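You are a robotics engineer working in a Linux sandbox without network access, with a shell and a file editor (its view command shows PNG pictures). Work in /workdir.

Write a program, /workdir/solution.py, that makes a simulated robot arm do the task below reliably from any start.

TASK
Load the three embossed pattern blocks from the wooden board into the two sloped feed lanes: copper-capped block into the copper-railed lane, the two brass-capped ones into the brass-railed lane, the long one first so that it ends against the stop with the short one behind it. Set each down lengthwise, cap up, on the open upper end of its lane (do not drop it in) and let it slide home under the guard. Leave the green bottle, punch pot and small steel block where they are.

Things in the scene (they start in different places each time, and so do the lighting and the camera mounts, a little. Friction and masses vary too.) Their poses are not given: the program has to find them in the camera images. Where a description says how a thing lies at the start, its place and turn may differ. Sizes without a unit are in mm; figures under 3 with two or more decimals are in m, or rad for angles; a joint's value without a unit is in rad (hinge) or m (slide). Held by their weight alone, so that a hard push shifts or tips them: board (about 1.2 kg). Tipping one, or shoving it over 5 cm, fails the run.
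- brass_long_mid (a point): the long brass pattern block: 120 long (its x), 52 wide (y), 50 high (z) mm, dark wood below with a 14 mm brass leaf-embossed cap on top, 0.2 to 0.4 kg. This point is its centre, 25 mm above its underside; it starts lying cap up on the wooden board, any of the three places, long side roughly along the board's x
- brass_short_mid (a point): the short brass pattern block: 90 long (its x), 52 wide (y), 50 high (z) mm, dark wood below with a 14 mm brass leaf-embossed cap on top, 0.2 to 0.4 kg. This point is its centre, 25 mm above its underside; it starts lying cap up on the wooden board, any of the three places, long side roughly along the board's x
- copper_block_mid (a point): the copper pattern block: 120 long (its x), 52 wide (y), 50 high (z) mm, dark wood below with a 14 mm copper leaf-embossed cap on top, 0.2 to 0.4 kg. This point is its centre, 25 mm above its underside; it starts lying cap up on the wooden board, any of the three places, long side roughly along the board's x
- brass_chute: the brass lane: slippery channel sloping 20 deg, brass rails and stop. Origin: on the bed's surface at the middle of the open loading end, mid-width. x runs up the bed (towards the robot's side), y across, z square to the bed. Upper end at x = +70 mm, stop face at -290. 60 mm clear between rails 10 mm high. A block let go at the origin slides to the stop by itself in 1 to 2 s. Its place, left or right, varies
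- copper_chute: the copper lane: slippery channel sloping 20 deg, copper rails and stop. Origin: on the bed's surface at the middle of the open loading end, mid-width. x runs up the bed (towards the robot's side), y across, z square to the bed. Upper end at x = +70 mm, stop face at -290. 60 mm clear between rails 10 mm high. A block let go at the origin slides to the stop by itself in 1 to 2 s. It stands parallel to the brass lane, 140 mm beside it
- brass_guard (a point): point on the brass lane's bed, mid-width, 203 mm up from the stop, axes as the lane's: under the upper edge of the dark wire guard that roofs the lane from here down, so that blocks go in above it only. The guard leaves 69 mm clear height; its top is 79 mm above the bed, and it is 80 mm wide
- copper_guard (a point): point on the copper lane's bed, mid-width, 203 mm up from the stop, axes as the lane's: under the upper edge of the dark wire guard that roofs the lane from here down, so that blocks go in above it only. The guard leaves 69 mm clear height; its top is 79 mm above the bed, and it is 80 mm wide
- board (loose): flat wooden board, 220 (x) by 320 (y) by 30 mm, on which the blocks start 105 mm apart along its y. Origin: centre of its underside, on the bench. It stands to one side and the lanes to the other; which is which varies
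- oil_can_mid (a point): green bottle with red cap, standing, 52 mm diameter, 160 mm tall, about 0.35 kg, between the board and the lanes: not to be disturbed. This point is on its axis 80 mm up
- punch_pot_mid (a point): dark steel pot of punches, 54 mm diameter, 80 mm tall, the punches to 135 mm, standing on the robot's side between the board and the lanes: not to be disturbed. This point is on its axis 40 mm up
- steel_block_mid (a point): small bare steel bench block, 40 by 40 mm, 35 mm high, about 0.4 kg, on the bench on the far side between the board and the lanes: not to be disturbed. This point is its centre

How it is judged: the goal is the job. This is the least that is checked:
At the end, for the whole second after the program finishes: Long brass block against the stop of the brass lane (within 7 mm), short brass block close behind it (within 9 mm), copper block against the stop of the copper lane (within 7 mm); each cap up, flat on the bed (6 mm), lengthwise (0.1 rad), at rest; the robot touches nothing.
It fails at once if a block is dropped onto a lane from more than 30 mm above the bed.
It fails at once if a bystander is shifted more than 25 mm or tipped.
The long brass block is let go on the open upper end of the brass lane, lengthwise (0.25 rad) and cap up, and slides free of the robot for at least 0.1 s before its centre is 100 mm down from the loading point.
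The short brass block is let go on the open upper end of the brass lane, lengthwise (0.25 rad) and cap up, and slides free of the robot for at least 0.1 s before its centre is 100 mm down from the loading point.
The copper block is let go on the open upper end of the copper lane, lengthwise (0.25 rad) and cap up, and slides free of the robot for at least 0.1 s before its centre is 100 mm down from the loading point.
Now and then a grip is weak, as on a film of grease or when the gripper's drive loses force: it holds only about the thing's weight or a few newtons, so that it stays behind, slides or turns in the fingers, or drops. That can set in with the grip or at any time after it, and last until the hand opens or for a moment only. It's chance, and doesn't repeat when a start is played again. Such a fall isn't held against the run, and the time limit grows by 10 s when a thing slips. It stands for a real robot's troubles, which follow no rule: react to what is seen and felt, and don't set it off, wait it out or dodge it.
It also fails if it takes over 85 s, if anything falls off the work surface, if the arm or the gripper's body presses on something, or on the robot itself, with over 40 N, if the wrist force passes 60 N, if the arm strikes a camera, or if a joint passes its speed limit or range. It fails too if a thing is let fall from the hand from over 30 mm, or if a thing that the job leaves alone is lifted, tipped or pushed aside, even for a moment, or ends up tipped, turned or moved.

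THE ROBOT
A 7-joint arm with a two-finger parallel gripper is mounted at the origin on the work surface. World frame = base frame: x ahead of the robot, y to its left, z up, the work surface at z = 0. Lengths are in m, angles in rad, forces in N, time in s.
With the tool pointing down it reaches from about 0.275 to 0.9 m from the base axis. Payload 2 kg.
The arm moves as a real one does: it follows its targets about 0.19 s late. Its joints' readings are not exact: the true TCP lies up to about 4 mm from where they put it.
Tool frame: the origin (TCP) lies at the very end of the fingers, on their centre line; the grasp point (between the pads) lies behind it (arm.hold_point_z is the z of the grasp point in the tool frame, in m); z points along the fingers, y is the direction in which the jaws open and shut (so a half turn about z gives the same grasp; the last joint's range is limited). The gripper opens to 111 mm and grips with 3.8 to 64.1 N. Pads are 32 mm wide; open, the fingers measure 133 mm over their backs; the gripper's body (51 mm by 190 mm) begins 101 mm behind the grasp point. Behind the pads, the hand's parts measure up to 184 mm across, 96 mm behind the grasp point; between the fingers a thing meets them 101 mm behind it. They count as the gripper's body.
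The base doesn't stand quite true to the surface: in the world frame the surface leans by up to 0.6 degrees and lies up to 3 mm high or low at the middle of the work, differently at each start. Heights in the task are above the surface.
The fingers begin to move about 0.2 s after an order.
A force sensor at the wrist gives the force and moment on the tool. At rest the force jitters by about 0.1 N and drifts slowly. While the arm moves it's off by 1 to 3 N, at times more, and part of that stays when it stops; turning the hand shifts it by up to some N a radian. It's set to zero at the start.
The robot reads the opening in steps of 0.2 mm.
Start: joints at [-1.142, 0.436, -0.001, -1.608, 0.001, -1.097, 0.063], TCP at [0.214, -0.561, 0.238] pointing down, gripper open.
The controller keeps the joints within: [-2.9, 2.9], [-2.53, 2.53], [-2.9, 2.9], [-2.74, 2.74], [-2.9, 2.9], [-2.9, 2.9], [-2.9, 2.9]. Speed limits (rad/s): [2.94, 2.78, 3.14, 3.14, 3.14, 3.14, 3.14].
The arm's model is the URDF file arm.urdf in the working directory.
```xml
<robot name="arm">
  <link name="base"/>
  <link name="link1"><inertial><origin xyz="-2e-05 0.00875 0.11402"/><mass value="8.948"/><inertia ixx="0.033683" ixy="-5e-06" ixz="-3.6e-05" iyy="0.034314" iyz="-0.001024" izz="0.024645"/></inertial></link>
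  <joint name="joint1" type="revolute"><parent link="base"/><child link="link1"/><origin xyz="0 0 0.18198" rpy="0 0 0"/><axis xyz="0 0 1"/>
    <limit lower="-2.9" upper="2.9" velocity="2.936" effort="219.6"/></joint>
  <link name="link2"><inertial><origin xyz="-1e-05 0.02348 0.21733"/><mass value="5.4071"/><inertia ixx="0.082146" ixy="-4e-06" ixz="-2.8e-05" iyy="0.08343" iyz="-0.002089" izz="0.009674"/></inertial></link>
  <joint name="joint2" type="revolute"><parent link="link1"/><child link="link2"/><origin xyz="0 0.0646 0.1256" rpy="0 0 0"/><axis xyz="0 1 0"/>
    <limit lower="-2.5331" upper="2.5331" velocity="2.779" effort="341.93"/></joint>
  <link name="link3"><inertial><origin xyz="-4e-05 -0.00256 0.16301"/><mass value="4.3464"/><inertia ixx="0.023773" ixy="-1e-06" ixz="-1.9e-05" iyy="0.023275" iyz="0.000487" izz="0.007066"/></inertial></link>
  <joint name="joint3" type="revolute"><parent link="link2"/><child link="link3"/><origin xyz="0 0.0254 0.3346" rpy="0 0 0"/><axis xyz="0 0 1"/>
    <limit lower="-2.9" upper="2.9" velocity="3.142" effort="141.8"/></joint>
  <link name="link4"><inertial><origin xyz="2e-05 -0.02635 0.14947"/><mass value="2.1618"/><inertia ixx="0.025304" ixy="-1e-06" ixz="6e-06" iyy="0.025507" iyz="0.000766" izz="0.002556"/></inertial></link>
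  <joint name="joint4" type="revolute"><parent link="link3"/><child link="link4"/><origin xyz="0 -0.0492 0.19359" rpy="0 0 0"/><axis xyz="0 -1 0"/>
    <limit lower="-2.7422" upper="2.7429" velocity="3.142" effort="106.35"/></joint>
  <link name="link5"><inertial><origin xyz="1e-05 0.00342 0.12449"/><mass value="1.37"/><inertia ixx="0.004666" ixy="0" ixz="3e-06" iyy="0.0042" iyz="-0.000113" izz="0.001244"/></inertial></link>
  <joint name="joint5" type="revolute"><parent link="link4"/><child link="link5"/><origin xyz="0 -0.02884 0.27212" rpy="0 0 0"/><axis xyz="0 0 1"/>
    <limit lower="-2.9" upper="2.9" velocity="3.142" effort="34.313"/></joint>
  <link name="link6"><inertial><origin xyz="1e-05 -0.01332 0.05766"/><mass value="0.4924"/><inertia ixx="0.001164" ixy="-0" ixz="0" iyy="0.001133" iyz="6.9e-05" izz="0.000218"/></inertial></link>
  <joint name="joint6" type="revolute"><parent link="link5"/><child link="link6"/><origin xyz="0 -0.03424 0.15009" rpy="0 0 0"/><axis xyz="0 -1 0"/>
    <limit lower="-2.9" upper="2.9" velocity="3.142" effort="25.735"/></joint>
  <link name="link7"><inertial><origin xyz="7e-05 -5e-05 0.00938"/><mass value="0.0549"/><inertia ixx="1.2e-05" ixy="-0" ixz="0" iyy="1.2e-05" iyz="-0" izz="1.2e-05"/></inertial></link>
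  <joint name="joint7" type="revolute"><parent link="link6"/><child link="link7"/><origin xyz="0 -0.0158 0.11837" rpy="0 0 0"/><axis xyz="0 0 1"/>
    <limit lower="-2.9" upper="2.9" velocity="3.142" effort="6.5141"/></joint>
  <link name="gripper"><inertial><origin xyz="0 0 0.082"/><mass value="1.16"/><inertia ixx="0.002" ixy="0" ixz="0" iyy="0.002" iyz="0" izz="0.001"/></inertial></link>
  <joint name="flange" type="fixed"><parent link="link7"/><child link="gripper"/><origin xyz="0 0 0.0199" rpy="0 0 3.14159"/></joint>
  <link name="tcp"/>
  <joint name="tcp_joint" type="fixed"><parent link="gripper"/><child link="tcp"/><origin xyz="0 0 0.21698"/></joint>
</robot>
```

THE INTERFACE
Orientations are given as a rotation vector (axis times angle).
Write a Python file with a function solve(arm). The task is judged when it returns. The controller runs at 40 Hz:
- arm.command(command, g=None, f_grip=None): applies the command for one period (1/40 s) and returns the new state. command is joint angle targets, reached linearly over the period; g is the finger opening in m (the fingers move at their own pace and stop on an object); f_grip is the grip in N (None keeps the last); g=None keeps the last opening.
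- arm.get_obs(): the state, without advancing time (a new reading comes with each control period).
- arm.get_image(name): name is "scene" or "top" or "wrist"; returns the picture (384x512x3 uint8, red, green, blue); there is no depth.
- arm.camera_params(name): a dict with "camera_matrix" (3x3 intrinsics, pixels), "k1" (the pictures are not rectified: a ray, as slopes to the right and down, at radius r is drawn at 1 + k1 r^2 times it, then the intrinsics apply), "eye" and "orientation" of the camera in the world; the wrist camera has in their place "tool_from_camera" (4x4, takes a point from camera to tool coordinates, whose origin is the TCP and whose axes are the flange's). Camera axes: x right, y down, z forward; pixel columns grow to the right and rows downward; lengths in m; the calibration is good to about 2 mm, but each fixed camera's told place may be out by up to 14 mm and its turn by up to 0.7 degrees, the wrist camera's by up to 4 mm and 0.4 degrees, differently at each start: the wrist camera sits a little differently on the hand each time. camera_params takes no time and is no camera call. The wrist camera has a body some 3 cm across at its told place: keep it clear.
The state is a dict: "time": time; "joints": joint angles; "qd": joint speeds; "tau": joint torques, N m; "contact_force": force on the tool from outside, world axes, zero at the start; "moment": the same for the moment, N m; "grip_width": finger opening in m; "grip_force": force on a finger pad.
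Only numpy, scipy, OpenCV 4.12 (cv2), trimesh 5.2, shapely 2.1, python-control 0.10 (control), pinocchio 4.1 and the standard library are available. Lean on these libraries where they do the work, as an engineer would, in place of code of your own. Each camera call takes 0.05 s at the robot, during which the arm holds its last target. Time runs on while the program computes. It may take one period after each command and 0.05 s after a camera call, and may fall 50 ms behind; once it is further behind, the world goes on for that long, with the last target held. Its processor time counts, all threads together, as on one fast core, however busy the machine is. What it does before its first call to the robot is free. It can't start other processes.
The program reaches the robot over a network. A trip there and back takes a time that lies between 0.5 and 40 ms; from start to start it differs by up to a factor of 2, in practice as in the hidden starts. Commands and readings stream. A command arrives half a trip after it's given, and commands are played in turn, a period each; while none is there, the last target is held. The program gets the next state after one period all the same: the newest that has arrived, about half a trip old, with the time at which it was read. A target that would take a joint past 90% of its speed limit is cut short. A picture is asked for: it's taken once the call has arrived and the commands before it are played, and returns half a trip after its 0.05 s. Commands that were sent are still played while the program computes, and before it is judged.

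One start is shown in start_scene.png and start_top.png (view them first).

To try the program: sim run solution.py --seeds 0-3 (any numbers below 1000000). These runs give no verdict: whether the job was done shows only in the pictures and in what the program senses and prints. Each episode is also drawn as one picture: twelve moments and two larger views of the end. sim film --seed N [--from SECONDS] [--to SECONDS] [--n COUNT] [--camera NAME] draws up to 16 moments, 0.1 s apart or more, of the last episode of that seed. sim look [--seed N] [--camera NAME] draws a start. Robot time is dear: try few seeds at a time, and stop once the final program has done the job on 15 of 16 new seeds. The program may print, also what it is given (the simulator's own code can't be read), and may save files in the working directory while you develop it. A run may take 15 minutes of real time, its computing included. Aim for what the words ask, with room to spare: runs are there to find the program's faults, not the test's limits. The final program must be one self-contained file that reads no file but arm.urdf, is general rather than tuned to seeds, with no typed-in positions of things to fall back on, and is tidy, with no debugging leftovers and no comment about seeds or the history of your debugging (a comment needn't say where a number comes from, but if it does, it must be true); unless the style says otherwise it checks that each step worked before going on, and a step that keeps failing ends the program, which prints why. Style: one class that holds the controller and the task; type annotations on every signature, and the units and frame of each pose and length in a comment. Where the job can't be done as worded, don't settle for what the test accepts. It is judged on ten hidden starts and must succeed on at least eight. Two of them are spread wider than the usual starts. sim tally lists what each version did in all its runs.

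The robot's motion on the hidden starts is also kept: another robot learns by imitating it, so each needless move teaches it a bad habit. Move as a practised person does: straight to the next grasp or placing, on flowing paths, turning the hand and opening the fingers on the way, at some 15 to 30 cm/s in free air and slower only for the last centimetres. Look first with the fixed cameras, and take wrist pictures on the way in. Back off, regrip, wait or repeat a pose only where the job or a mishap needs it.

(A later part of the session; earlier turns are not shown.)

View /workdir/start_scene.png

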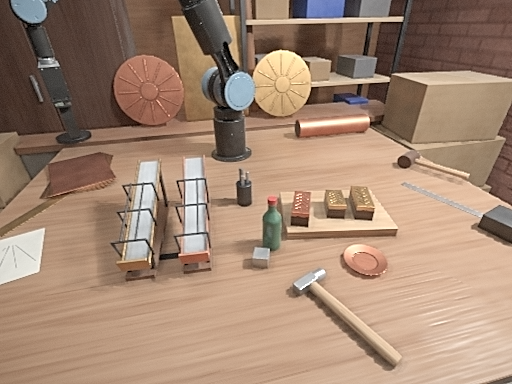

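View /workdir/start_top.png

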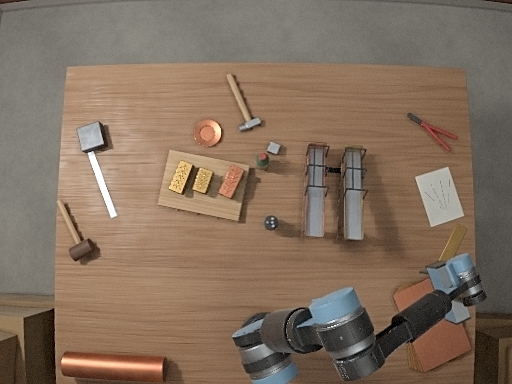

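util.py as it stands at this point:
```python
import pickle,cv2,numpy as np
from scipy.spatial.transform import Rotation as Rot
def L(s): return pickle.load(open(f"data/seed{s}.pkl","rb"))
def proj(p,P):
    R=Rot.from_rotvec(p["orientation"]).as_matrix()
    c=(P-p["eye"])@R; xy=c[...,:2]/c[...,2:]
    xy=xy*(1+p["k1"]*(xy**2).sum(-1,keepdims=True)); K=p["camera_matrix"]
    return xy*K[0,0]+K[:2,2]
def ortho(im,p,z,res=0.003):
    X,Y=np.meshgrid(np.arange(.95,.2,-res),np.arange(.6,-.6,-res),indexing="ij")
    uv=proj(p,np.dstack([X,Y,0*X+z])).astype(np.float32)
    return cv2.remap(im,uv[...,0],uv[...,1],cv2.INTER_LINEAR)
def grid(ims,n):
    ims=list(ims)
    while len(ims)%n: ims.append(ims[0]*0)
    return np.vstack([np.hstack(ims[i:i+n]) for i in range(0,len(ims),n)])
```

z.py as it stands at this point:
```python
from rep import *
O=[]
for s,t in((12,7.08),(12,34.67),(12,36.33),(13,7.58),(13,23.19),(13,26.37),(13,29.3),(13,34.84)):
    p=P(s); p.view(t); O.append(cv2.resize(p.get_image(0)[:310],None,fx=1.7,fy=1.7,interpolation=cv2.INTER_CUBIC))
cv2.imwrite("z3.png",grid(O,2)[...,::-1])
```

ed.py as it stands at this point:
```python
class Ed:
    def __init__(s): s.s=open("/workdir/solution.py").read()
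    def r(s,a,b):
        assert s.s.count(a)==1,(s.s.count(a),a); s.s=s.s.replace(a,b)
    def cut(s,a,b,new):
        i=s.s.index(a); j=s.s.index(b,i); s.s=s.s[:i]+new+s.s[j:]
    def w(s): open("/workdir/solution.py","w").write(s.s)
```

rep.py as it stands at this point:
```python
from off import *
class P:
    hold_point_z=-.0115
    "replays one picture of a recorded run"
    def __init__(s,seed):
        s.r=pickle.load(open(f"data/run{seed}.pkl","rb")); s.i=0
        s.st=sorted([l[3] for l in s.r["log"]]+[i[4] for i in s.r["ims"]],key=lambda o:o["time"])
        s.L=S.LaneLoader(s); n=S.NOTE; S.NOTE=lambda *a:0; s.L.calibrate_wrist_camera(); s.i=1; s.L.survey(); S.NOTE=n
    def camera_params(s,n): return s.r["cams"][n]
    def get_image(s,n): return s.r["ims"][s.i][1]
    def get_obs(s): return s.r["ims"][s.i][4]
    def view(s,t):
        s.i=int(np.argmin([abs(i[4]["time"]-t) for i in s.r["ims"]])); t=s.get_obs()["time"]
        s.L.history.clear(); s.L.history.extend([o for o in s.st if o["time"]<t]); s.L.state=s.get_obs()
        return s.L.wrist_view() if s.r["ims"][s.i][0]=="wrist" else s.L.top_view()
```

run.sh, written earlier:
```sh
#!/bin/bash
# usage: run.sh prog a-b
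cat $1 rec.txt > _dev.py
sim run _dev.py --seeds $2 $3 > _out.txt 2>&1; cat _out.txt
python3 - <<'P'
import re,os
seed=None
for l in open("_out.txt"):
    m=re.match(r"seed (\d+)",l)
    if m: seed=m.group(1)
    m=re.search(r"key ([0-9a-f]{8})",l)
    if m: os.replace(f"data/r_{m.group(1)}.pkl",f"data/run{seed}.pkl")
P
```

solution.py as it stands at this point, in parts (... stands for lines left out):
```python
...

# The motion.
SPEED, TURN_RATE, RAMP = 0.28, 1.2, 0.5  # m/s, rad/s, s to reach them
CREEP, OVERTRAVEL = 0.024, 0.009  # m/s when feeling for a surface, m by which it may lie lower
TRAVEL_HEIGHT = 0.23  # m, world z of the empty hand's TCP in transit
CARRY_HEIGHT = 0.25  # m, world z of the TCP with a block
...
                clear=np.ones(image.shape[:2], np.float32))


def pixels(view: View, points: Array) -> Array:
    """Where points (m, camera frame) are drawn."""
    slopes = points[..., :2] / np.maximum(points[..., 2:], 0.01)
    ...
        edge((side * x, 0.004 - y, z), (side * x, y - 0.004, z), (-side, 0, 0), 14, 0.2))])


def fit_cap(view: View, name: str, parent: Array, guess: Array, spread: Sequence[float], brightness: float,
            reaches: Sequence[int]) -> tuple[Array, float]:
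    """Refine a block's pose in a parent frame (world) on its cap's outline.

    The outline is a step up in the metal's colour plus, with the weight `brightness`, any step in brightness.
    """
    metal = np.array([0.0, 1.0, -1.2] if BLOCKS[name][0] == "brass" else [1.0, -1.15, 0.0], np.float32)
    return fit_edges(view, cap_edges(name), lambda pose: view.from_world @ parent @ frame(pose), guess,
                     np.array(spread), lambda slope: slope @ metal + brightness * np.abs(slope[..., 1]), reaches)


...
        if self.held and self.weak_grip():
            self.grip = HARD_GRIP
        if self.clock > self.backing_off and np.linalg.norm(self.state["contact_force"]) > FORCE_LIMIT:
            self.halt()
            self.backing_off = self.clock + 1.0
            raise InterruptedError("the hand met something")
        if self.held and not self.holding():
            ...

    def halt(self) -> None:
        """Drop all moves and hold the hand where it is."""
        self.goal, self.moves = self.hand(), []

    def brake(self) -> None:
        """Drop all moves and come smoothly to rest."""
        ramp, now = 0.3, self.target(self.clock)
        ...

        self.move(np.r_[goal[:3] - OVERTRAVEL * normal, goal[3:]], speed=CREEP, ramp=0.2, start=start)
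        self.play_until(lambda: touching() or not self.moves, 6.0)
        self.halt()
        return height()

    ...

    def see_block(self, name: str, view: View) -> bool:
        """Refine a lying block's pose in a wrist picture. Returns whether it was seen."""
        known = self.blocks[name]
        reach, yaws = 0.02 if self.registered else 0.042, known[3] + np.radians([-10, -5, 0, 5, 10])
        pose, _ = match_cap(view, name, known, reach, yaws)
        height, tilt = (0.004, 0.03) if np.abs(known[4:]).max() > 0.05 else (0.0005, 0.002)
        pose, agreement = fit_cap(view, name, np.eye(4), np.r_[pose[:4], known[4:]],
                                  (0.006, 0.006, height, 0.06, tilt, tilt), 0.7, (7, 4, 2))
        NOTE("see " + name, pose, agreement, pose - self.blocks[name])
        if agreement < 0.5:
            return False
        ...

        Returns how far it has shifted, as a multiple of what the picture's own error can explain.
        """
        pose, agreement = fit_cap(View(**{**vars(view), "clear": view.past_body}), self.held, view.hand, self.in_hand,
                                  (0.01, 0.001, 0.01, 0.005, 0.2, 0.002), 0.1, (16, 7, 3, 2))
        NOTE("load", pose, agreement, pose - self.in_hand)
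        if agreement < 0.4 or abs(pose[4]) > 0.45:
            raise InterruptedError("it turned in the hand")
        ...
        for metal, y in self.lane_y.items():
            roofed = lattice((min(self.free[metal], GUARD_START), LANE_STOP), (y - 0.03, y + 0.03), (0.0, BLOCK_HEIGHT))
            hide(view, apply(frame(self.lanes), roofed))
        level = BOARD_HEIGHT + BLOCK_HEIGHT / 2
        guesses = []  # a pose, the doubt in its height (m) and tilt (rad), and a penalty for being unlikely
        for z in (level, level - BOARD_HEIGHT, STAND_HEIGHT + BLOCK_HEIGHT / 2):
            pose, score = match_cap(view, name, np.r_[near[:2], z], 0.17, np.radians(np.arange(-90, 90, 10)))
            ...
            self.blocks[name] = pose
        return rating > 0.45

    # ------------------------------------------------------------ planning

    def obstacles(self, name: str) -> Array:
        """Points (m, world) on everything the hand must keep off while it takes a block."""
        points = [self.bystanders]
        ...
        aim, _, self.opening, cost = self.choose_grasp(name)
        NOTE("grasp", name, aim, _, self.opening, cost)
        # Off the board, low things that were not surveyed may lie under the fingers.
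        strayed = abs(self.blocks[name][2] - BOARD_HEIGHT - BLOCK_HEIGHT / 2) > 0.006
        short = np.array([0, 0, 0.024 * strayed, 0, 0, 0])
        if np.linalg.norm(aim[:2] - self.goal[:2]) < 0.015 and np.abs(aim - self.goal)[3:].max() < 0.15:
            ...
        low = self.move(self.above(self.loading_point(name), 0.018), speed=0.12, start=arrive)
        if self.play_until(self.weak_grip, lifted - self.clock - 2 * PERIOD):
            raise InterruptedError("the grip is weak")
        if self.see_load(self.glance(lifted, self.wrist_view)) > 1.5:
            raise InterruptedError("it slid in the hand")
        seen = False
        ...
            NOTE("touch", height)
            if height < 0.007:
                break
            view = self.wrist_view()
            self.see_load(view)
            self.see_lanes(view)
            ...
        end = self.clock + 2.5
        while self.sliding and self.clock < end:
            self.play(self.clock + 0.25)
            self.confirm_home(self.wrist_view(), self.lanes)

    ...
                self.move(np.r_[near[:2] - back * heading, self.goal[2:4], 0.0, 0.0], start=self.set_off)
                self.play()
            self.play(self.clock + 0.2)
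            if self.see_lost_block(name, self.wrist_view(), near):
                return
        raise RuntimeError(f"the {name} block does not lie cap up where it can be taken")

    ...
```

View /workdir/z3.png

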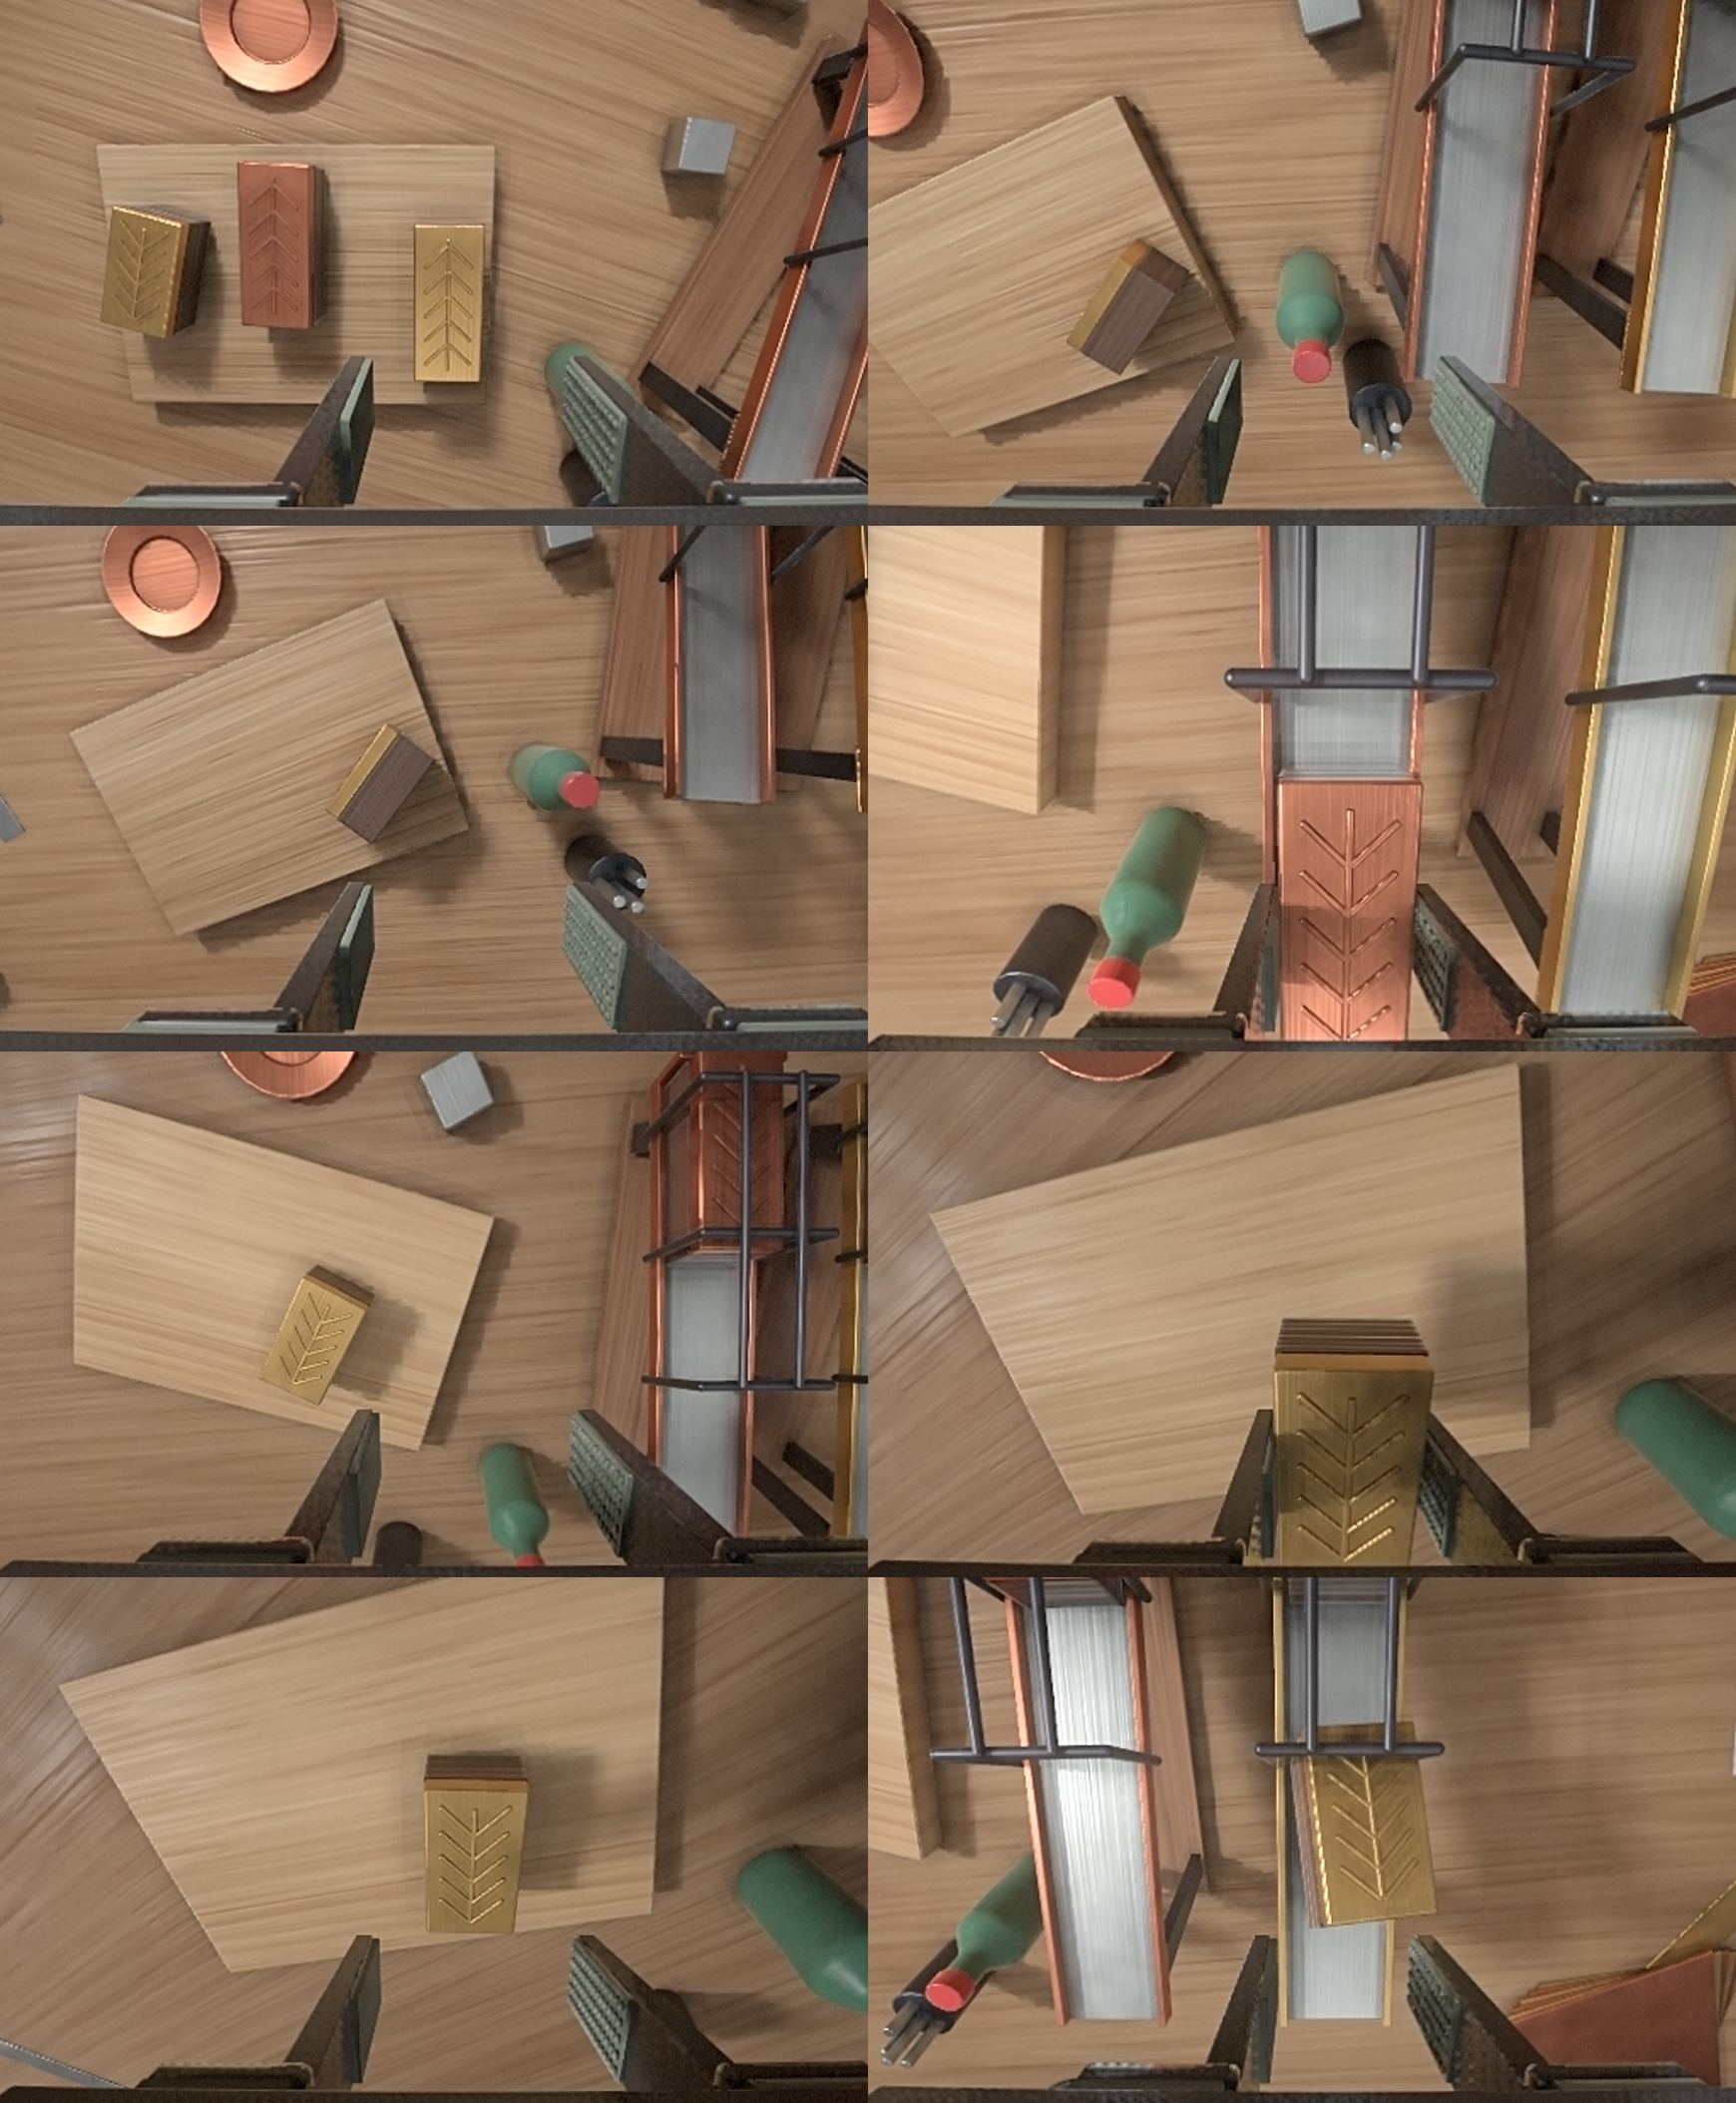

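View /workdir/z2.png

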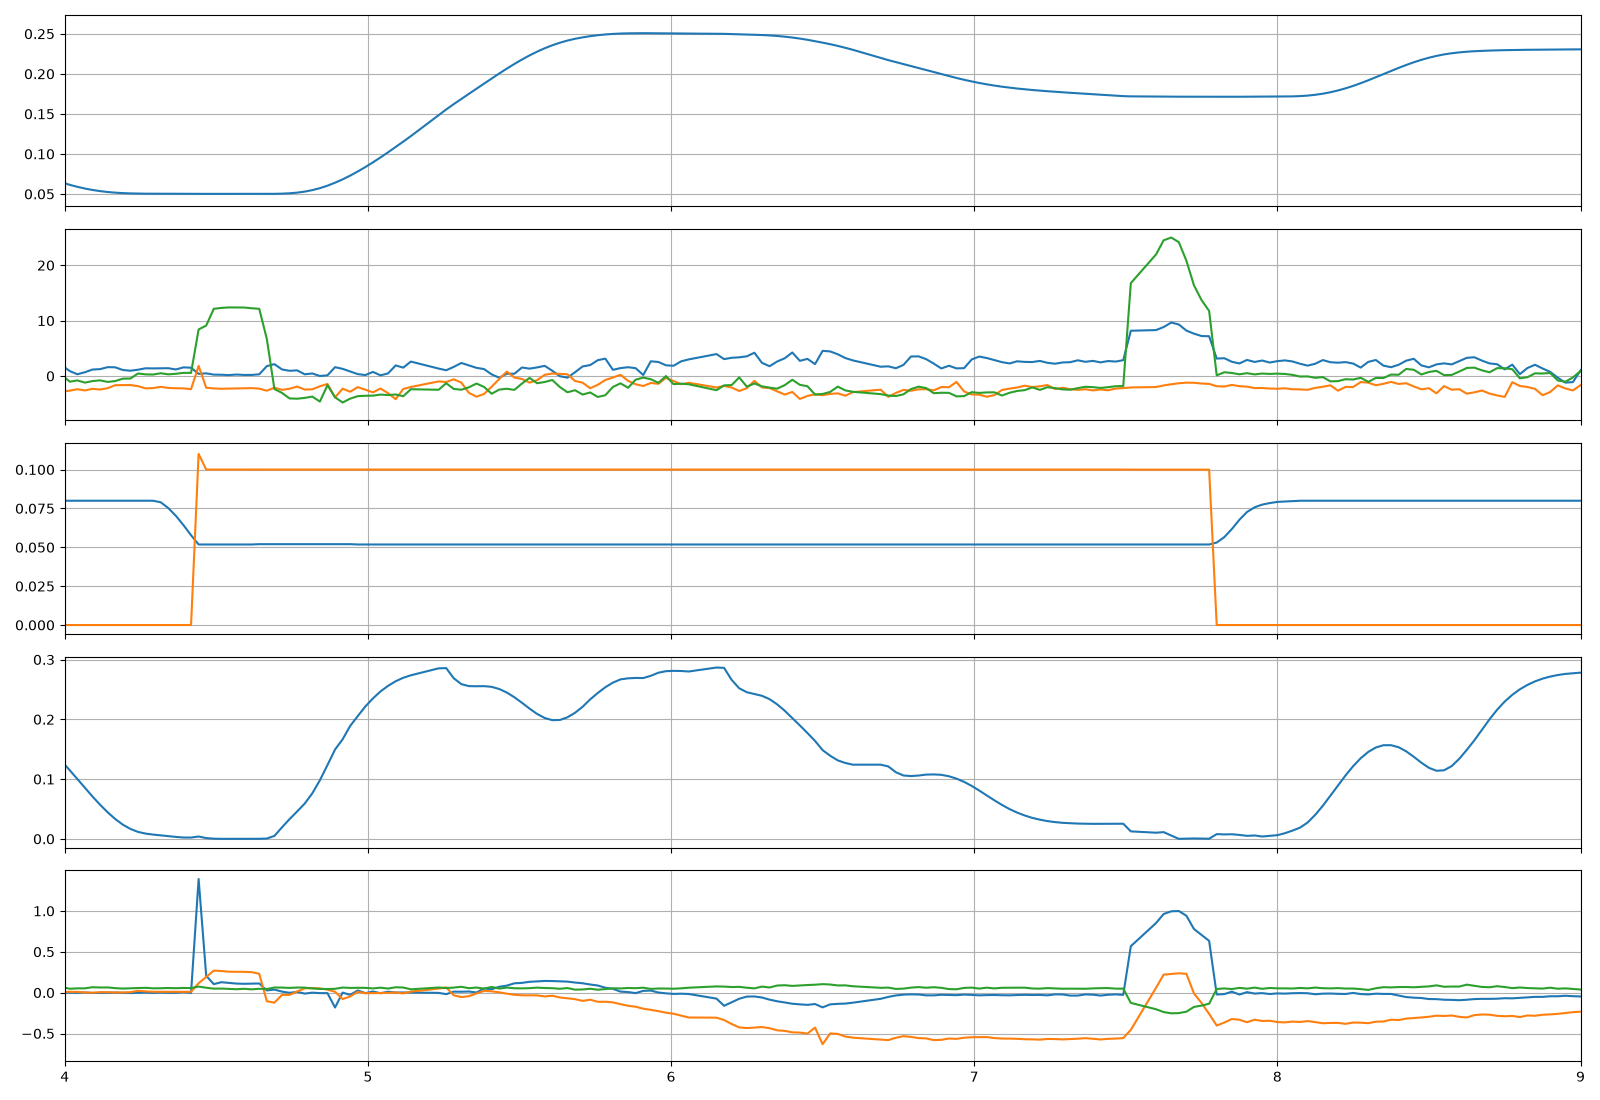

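```bash
cd /workdir; cat > tmp.py <<'E'
exec(open("solution.py").read().split("\n",0)[0]) if 0 else None
E
python3 - <<'E'
s=open("/workdir/solution.py").read()
s=s.replace("            if self.see_lost_block(name, self.wrist_view(), near):\n                return","            self.wrist_view()")
open("/workdir/tmp.py","w").write(s)
E
i=0; for T in 1.0 1.2 1.35 1.5 1.65 1.8 1.3 1.45; do s=$((14+i)); i=$((i+1)); ./run.sh tmp.py $s-$s "{0:($T,.3,.055)}" | grep -E "^seed.*ran|MISHAP|Stopped" | tr '\n' ' '; echo; done
cat > z.py <<'E'
from util import *
O=[]
for s in range(14,22):
    r=pickle.load(open(f"data/run{s}.pkl","rb")); O+=[r["ims"][-2][1][:310],r["ims"][-1][1][:310]]
cv2.imwrite("z3.png",grid(O,4)[...,::-1])
E
python3 z.py
```

View /workdir/z3.png

```text
seed 14: ran (10.96 s, 0.05 s of it while the program computed)     6.62 MISHAP     Stopped: the long brass block does not lie cap up where it can be taken 
seed 15: ran (9.95 s, 0.05 s of it while the program computed)     5.61 MISHAP     Stopped: the long brass block does not lie cap up where it can be taken 
seed 16: ran (11.23 s, 0.05 s of it while the program computed)     6.89 MISHAP     Stopped: the copper block does not lie cap up where it can be taken 
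seed 17: ran (9.61 s)     5.29 MISHAP     Stopped: the long brass block does not lie cap up where it can be taken 
seed 18: ran (14.82 s, 0.05 s of it while the program computed)     7.21 MISHAP     Stopped: the copper block does not lie cap up where it can be taken 
seed 19: ran (14.39 s)     6.79 MISHAP     Stopped: the copper block does not lie cap up where it can be taken 
seed 20: ran (10.97 s, 0.06 s of it while the program computed)     6.65 MISHAP     Stopped: the long brass block does not lie cap up where it can be taken 
seed 21: ran (9.38 s, 0.05 s of it while the program computed)     5.06 MISHAP     Stopped: the long brass block does not lie cap up where it can be taken
```

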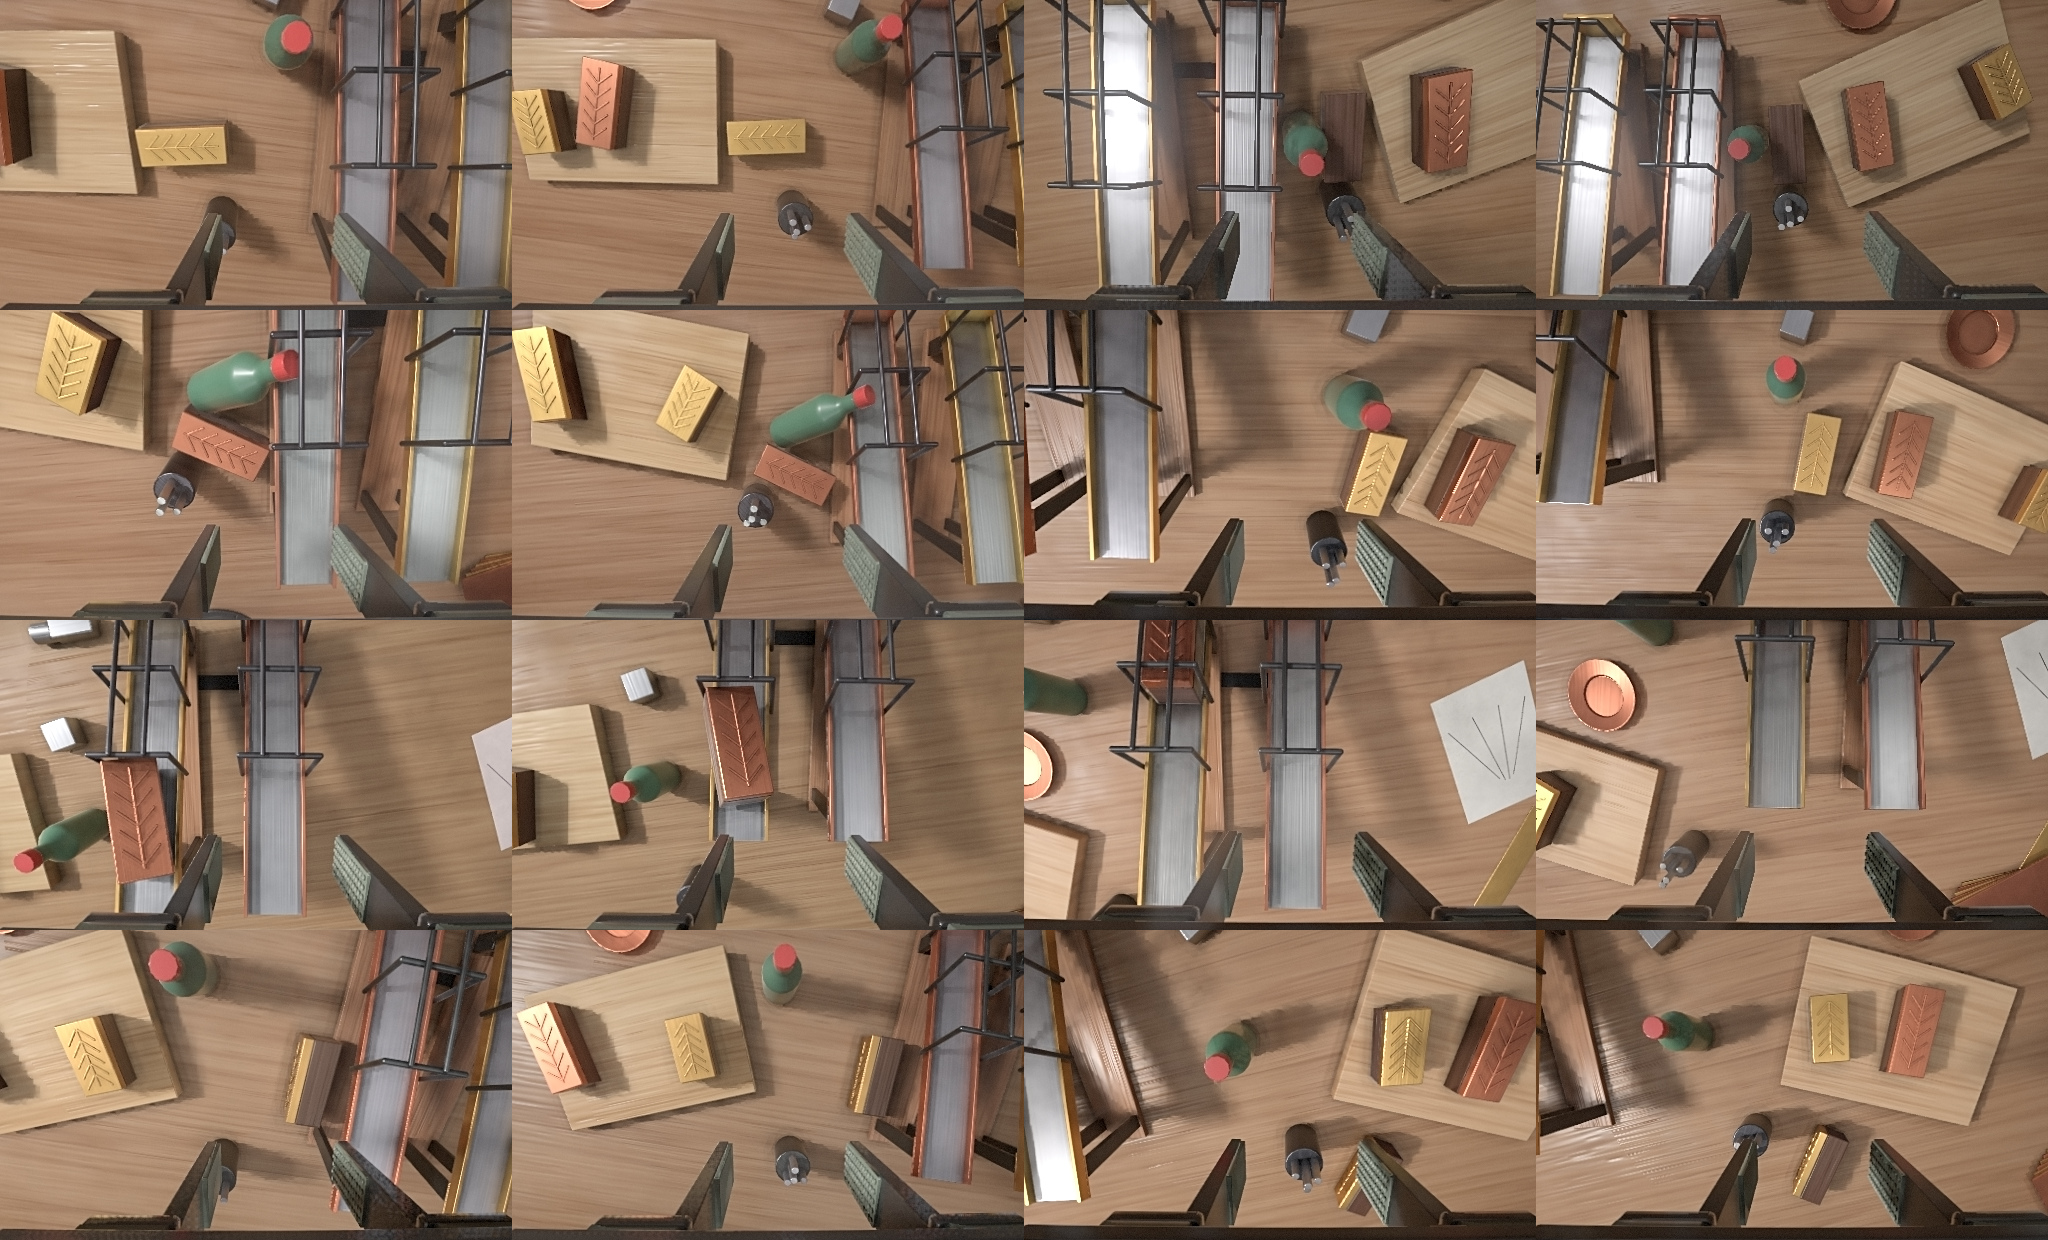

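```bash
cd /workdir; python3 - <<'E'
from ed import *; e=Ed()
e.r('''def pixels(view''','''def rebased(view: View, parent: Array) -> View:
    """The same picture, with a frame (world) standing in for the world."""
    return View(**{**vars(view), "frame": np.linalg.inv(parent) @ view.frame, "from_world": view.from_world @ parent})


def pixels(view''')
e.r('''def fit_cap(view: View, name: str, parent: Array, guess: Array, spread: Sequence[float], brightness: float,
            reaches: Sequence[int]) -> tuple[Array, float]:
    """Refine a block's pose in a parent frame (world) on its cap's outline.''','''def fit_cap(view: View, name: str, guess: Array, spread: Sequence[float], brightness: float,
            reaches: Sequence[int]) -> tuple[Array, float]:
    """Refine a block's pose (world) on its cap's outline.''')
e.r('''view.from_world @ parent @ frame(pose), guess,
                     np.array(spread), lambda''','''view.from_world @ frame(pose), guess, np.array(spread),
                     lambda''')
e.cut('''        known = self.blocks[name]
''','''        NOTE("see "''','''        known = frame(self.blocks[name])
        view = rebased(view, known)
        pose, _ = match_cap(view, name, np.zeros(6), 0.02 if self.registered else 0.042, np.radians([-10, -5, 0, 5, 10]))
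        height, tilt = (0.003, 0.02) if self.strayed(name) else (0.0005, 0.002)
        pose, agreement = fit_cap(view, name, pose, (0.006, 0.006, height, 0.06, tilt, tilt), 0.7, (7, 4, 2))
        pose = pose_of(known @ frame(pose))
''')
e.r('''        pose, agreement = fit_cap(View(**{**vars(view), "clear": view.past_body}), self.held, view.hand, self.in_hand,
                                  (0.01, 0.001, 0.01, 0.005, 0.2, 0.002), 0.1, (16, 7, 3, 2))
''','''        close = rebased(view, view.hand)
        close.clear = view.past_body
        pose, agreement = fit_cap(close, self.held, self.in_hand, (0.01, 0.001, 0.01, 0.005, 0.2, 0.002), 0.1,
                                  (16, 7, 3, 2))
''')
e.cut('''        level = BOARD_HEIGHT + BLOCK_HEIGHT / 2
''','''    # ------------------------------------------------------------ planning''','''        # What it may lie on: that frame (world), the doubt in height (m) and tilt (rad), and a handicap.
        supports = [(shifted(z=BOARD_HEIGHT), 0.001, 0.003, 0.0), (np.eye(4), 0.001, 0.003, 0.0),
                    (shifted(z=BOARD_HEIGHT / 2), 0.015, 0.25, 0.35),
                    (frame(self.lanes) @ shifted(z=RAIL_HEIGHT / 2), 0.005, 0.1, 0.2)]
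        best, found = 0.45, False
        for support, height, tilt, handicap in supports:
            plan = rebased(view, support)
            centre = np.r_[apply(np.linalg.inv(support), near)[:2], BLOCK_HEIGHT / 2]
            pose, score = match_cap(plan, name, centre, 0.2, np.radians(np.arange(-90, 90, 8)))
            pose, agreement = fit_cap(plan, name, pose, (0.01, 0.01, height, 0.1, tilt, tilt), 0.5, (8, 5, 3, 2))
            NOTE("fit", pose_of(support @ frame(pose)), score, agreement)
            if score > 0.35 and agreement - handicap > best:
                best, found = agreement - handicap, True
                self.blocks[name] = pose_of(support @ frame(pose))
        return found

''')
e.r('''    def obstacles(self''','''    def strayed(self, name: str) -> bool:
        """Whether a block lies anywhere but flat on the board."""
        pose = self.blocks[name]
        return abs(pose[2] - BOARD_HEIGHT - BLOCK_HEIGHT / 2) > 0.008 or np.abs(pose[4:]).max() > 0.05

    def obstacles(self''')
e.r("strayed = abs(self.blocks[name][2] - BOARD_HEIGHT - BLOCK_HEIGHT / 2) > 0.006","strayed = self.strayed(name)")
e.r("self.wrist_view)) > 1.5:","self.wrist_view)) > 1.5 and not self.strayed(name):")
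e.r('''            self.halt()
            self.backing_off = self.clock + 1.0
''','''            self.halt()
''')
e.r('''        self.goal, self.moves = self.hand(), []
''','''        self.goal, self.moves = self.hand(), []
        self.backing_off = self.clock + 0.8
''')
e.r("CREEP, OVERTRAVEL = 0.024","CREEP, OVERTRAVEL = 0.02")
e.w()
E
cat > z.py <<'E'
from rep import *
O=[]
for s,n,ts in [(12,"long brass",[7.08]),(12,"copper",[20.7]),(12,"short brass",[34.67,36.33]),(13,"short brass",[23.19,29.3])]+[(s,None,None) for s in range(14,22)]:
    p=P(s); N=p.r["notes"]
    if n is None: n=[m[2] for m in N if m[1]=="grasp"][0]; ts=[i[4]["time"] for i in p.r["ims"][-2:]]
    for t in ts:
        tm=[m[0] for m in N if m[1]=="MISHAP" and m[0]<t][-1]
        near=p.L.hand_at([o for o in p.st if o["time"]<=tm+1e-6][-1]["joints"])[:3,3]
        ls=[m[2] for m in N if m[1]=="see lanes"]
        if ls: p.L.lanes=ls[-1]
        if s<14: p.L.blocks={k:v for k,v in p.L.blocks.items() if k==n}
        v=p.view(t); print(s,t,n); t0=time.time(); f=p.L.see_lost_block(n,v,near); print("  ->",f,round(time.time()-t0,2))
        O.append(overlay(p.get_image(0),v,[(S.apply(S.frame(p.L.blocks[n]),S.cap_edges(n)[:,:3]),(0,255,255))] if f else [],1)[:310])
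cv2.imwrite("z3.png",grid(O,4)[...,::-1])
for s in range(8,22): print(s,[round(abs(m[2][0]-m[2][1]),2) for m in pickle.load(open(f"data/run{s}.pkl","rb"))["notes"] if m[1]=="pairings"],end=" ")
E
python3 z.py | sed 's/fit \[.*\]//' | tr -d '\n' | sed 's/-> \([A-Za-z]* [0-9.]*\)/-> \1\n/g' | cut -c1-400
```

View /workdir/z3.png

```text
12 7.08 long brass    0.502 0.961    0.483 0.763    0.489 0.987    0.221 0.355  -> True 0.212
 20.7 copper    0.669 0.918    0.674 0.645    0.691 1.000    0.402 0.403  -> True 0.1812
 34.67 short brass    0.297 0.447    0.345 0.500    0.329 0.566    0.115 0.446  -> False 0.212
 36.33 short brass    0.169 0.342    0.194 0.342    0.182 0.329    0.072 0.211  -> False 0.2113
 23.19 short brass    0.601 0.816    0.560 0.632    0.593 0.974    0.387 0.711  -> True 0.213
 29.3 short brass    0.639 0.763    0.543 0.539    0.606 0.908    0.272 0.000  -> True 0.1814
 8.0333 long brass    0.638 0.579    0.635 0.987    0.644 0.934    0.402 0.421  -> True 0.214
 9.65 long brass    0.610 0.605    0.629 1.000    0.642 1.000    0.468 0.671  -> True 0.1815
 7.025 long brass    0.196 0.276    0.225 0.366    0.209 0.288    0.133 0.339  -> False 0.1915
 8.6417 long brass    0.046 0.000    0.051 0.246    0.049 0.417    0.038 0.485  -> False 0.1816
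 8.3083 copper    0.635 0.539    0.691 0.934    0.672 1.000    0.367 0.303  -> True 0.1716
 9.925 copper    0.690 0.711    0.716 0.855    0.725 0.987    0.538 0.486  -> True 0.1717
 6.7 long brass    0.553 0.922    0.579 0.800    0.570 1.000    0.320 0.288  -> True 0.1517
 8.3083 long brass    0.581 0.711    0.623 1.000    0.609 1.000    0.319 0.408  -> True 0.1218
 11.9083 copper    0.467 0.473    0.482 0.483    0.478 0.667    0.731 0.912  -> True 0.1418
 13.525 copper    0.465 0.603    0.465 0.539    0.431 0.474    0.497 0.724  -> True 0.1419
 11.4333 copper    0.109 0.319    0.109 0.382    0.108 0.658    0.088 0.167  -> False 0.1719
 13.0917 copper    0.184 0.395    0.203 0.368    0.189 0.579    0.428 0.421  -> False 0.1720
 8.0583 long brass    0.282 0.818    0.314 0.630    0.292 0.782    0.140 0.311  -> False 0.1520
 9.6667 long brass    0.282 0.759    0.313 0.648    0.299 0.830    0.168 0.683  -> False 0.1121
 6.4667 long brass    0.179 0.419    0.217 0.448    0.199 0.500    0.073 0.674  -> False 0.1621
 8.0833 long brass    0.236 0.303    0.264 0.382    0.250 0.342    0.084 0.224  -> False 0.178
 [0.18] 9 [0.19] 10 [0.08] 11 [0.21] 12 [0.16] 13 [0.14] 14 [0.15] 15 [0.13] 16 [0.06] 17 [0.15] 18 [0.13] 19 [0.18] 20 [0.07] 21 [0.2]
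```

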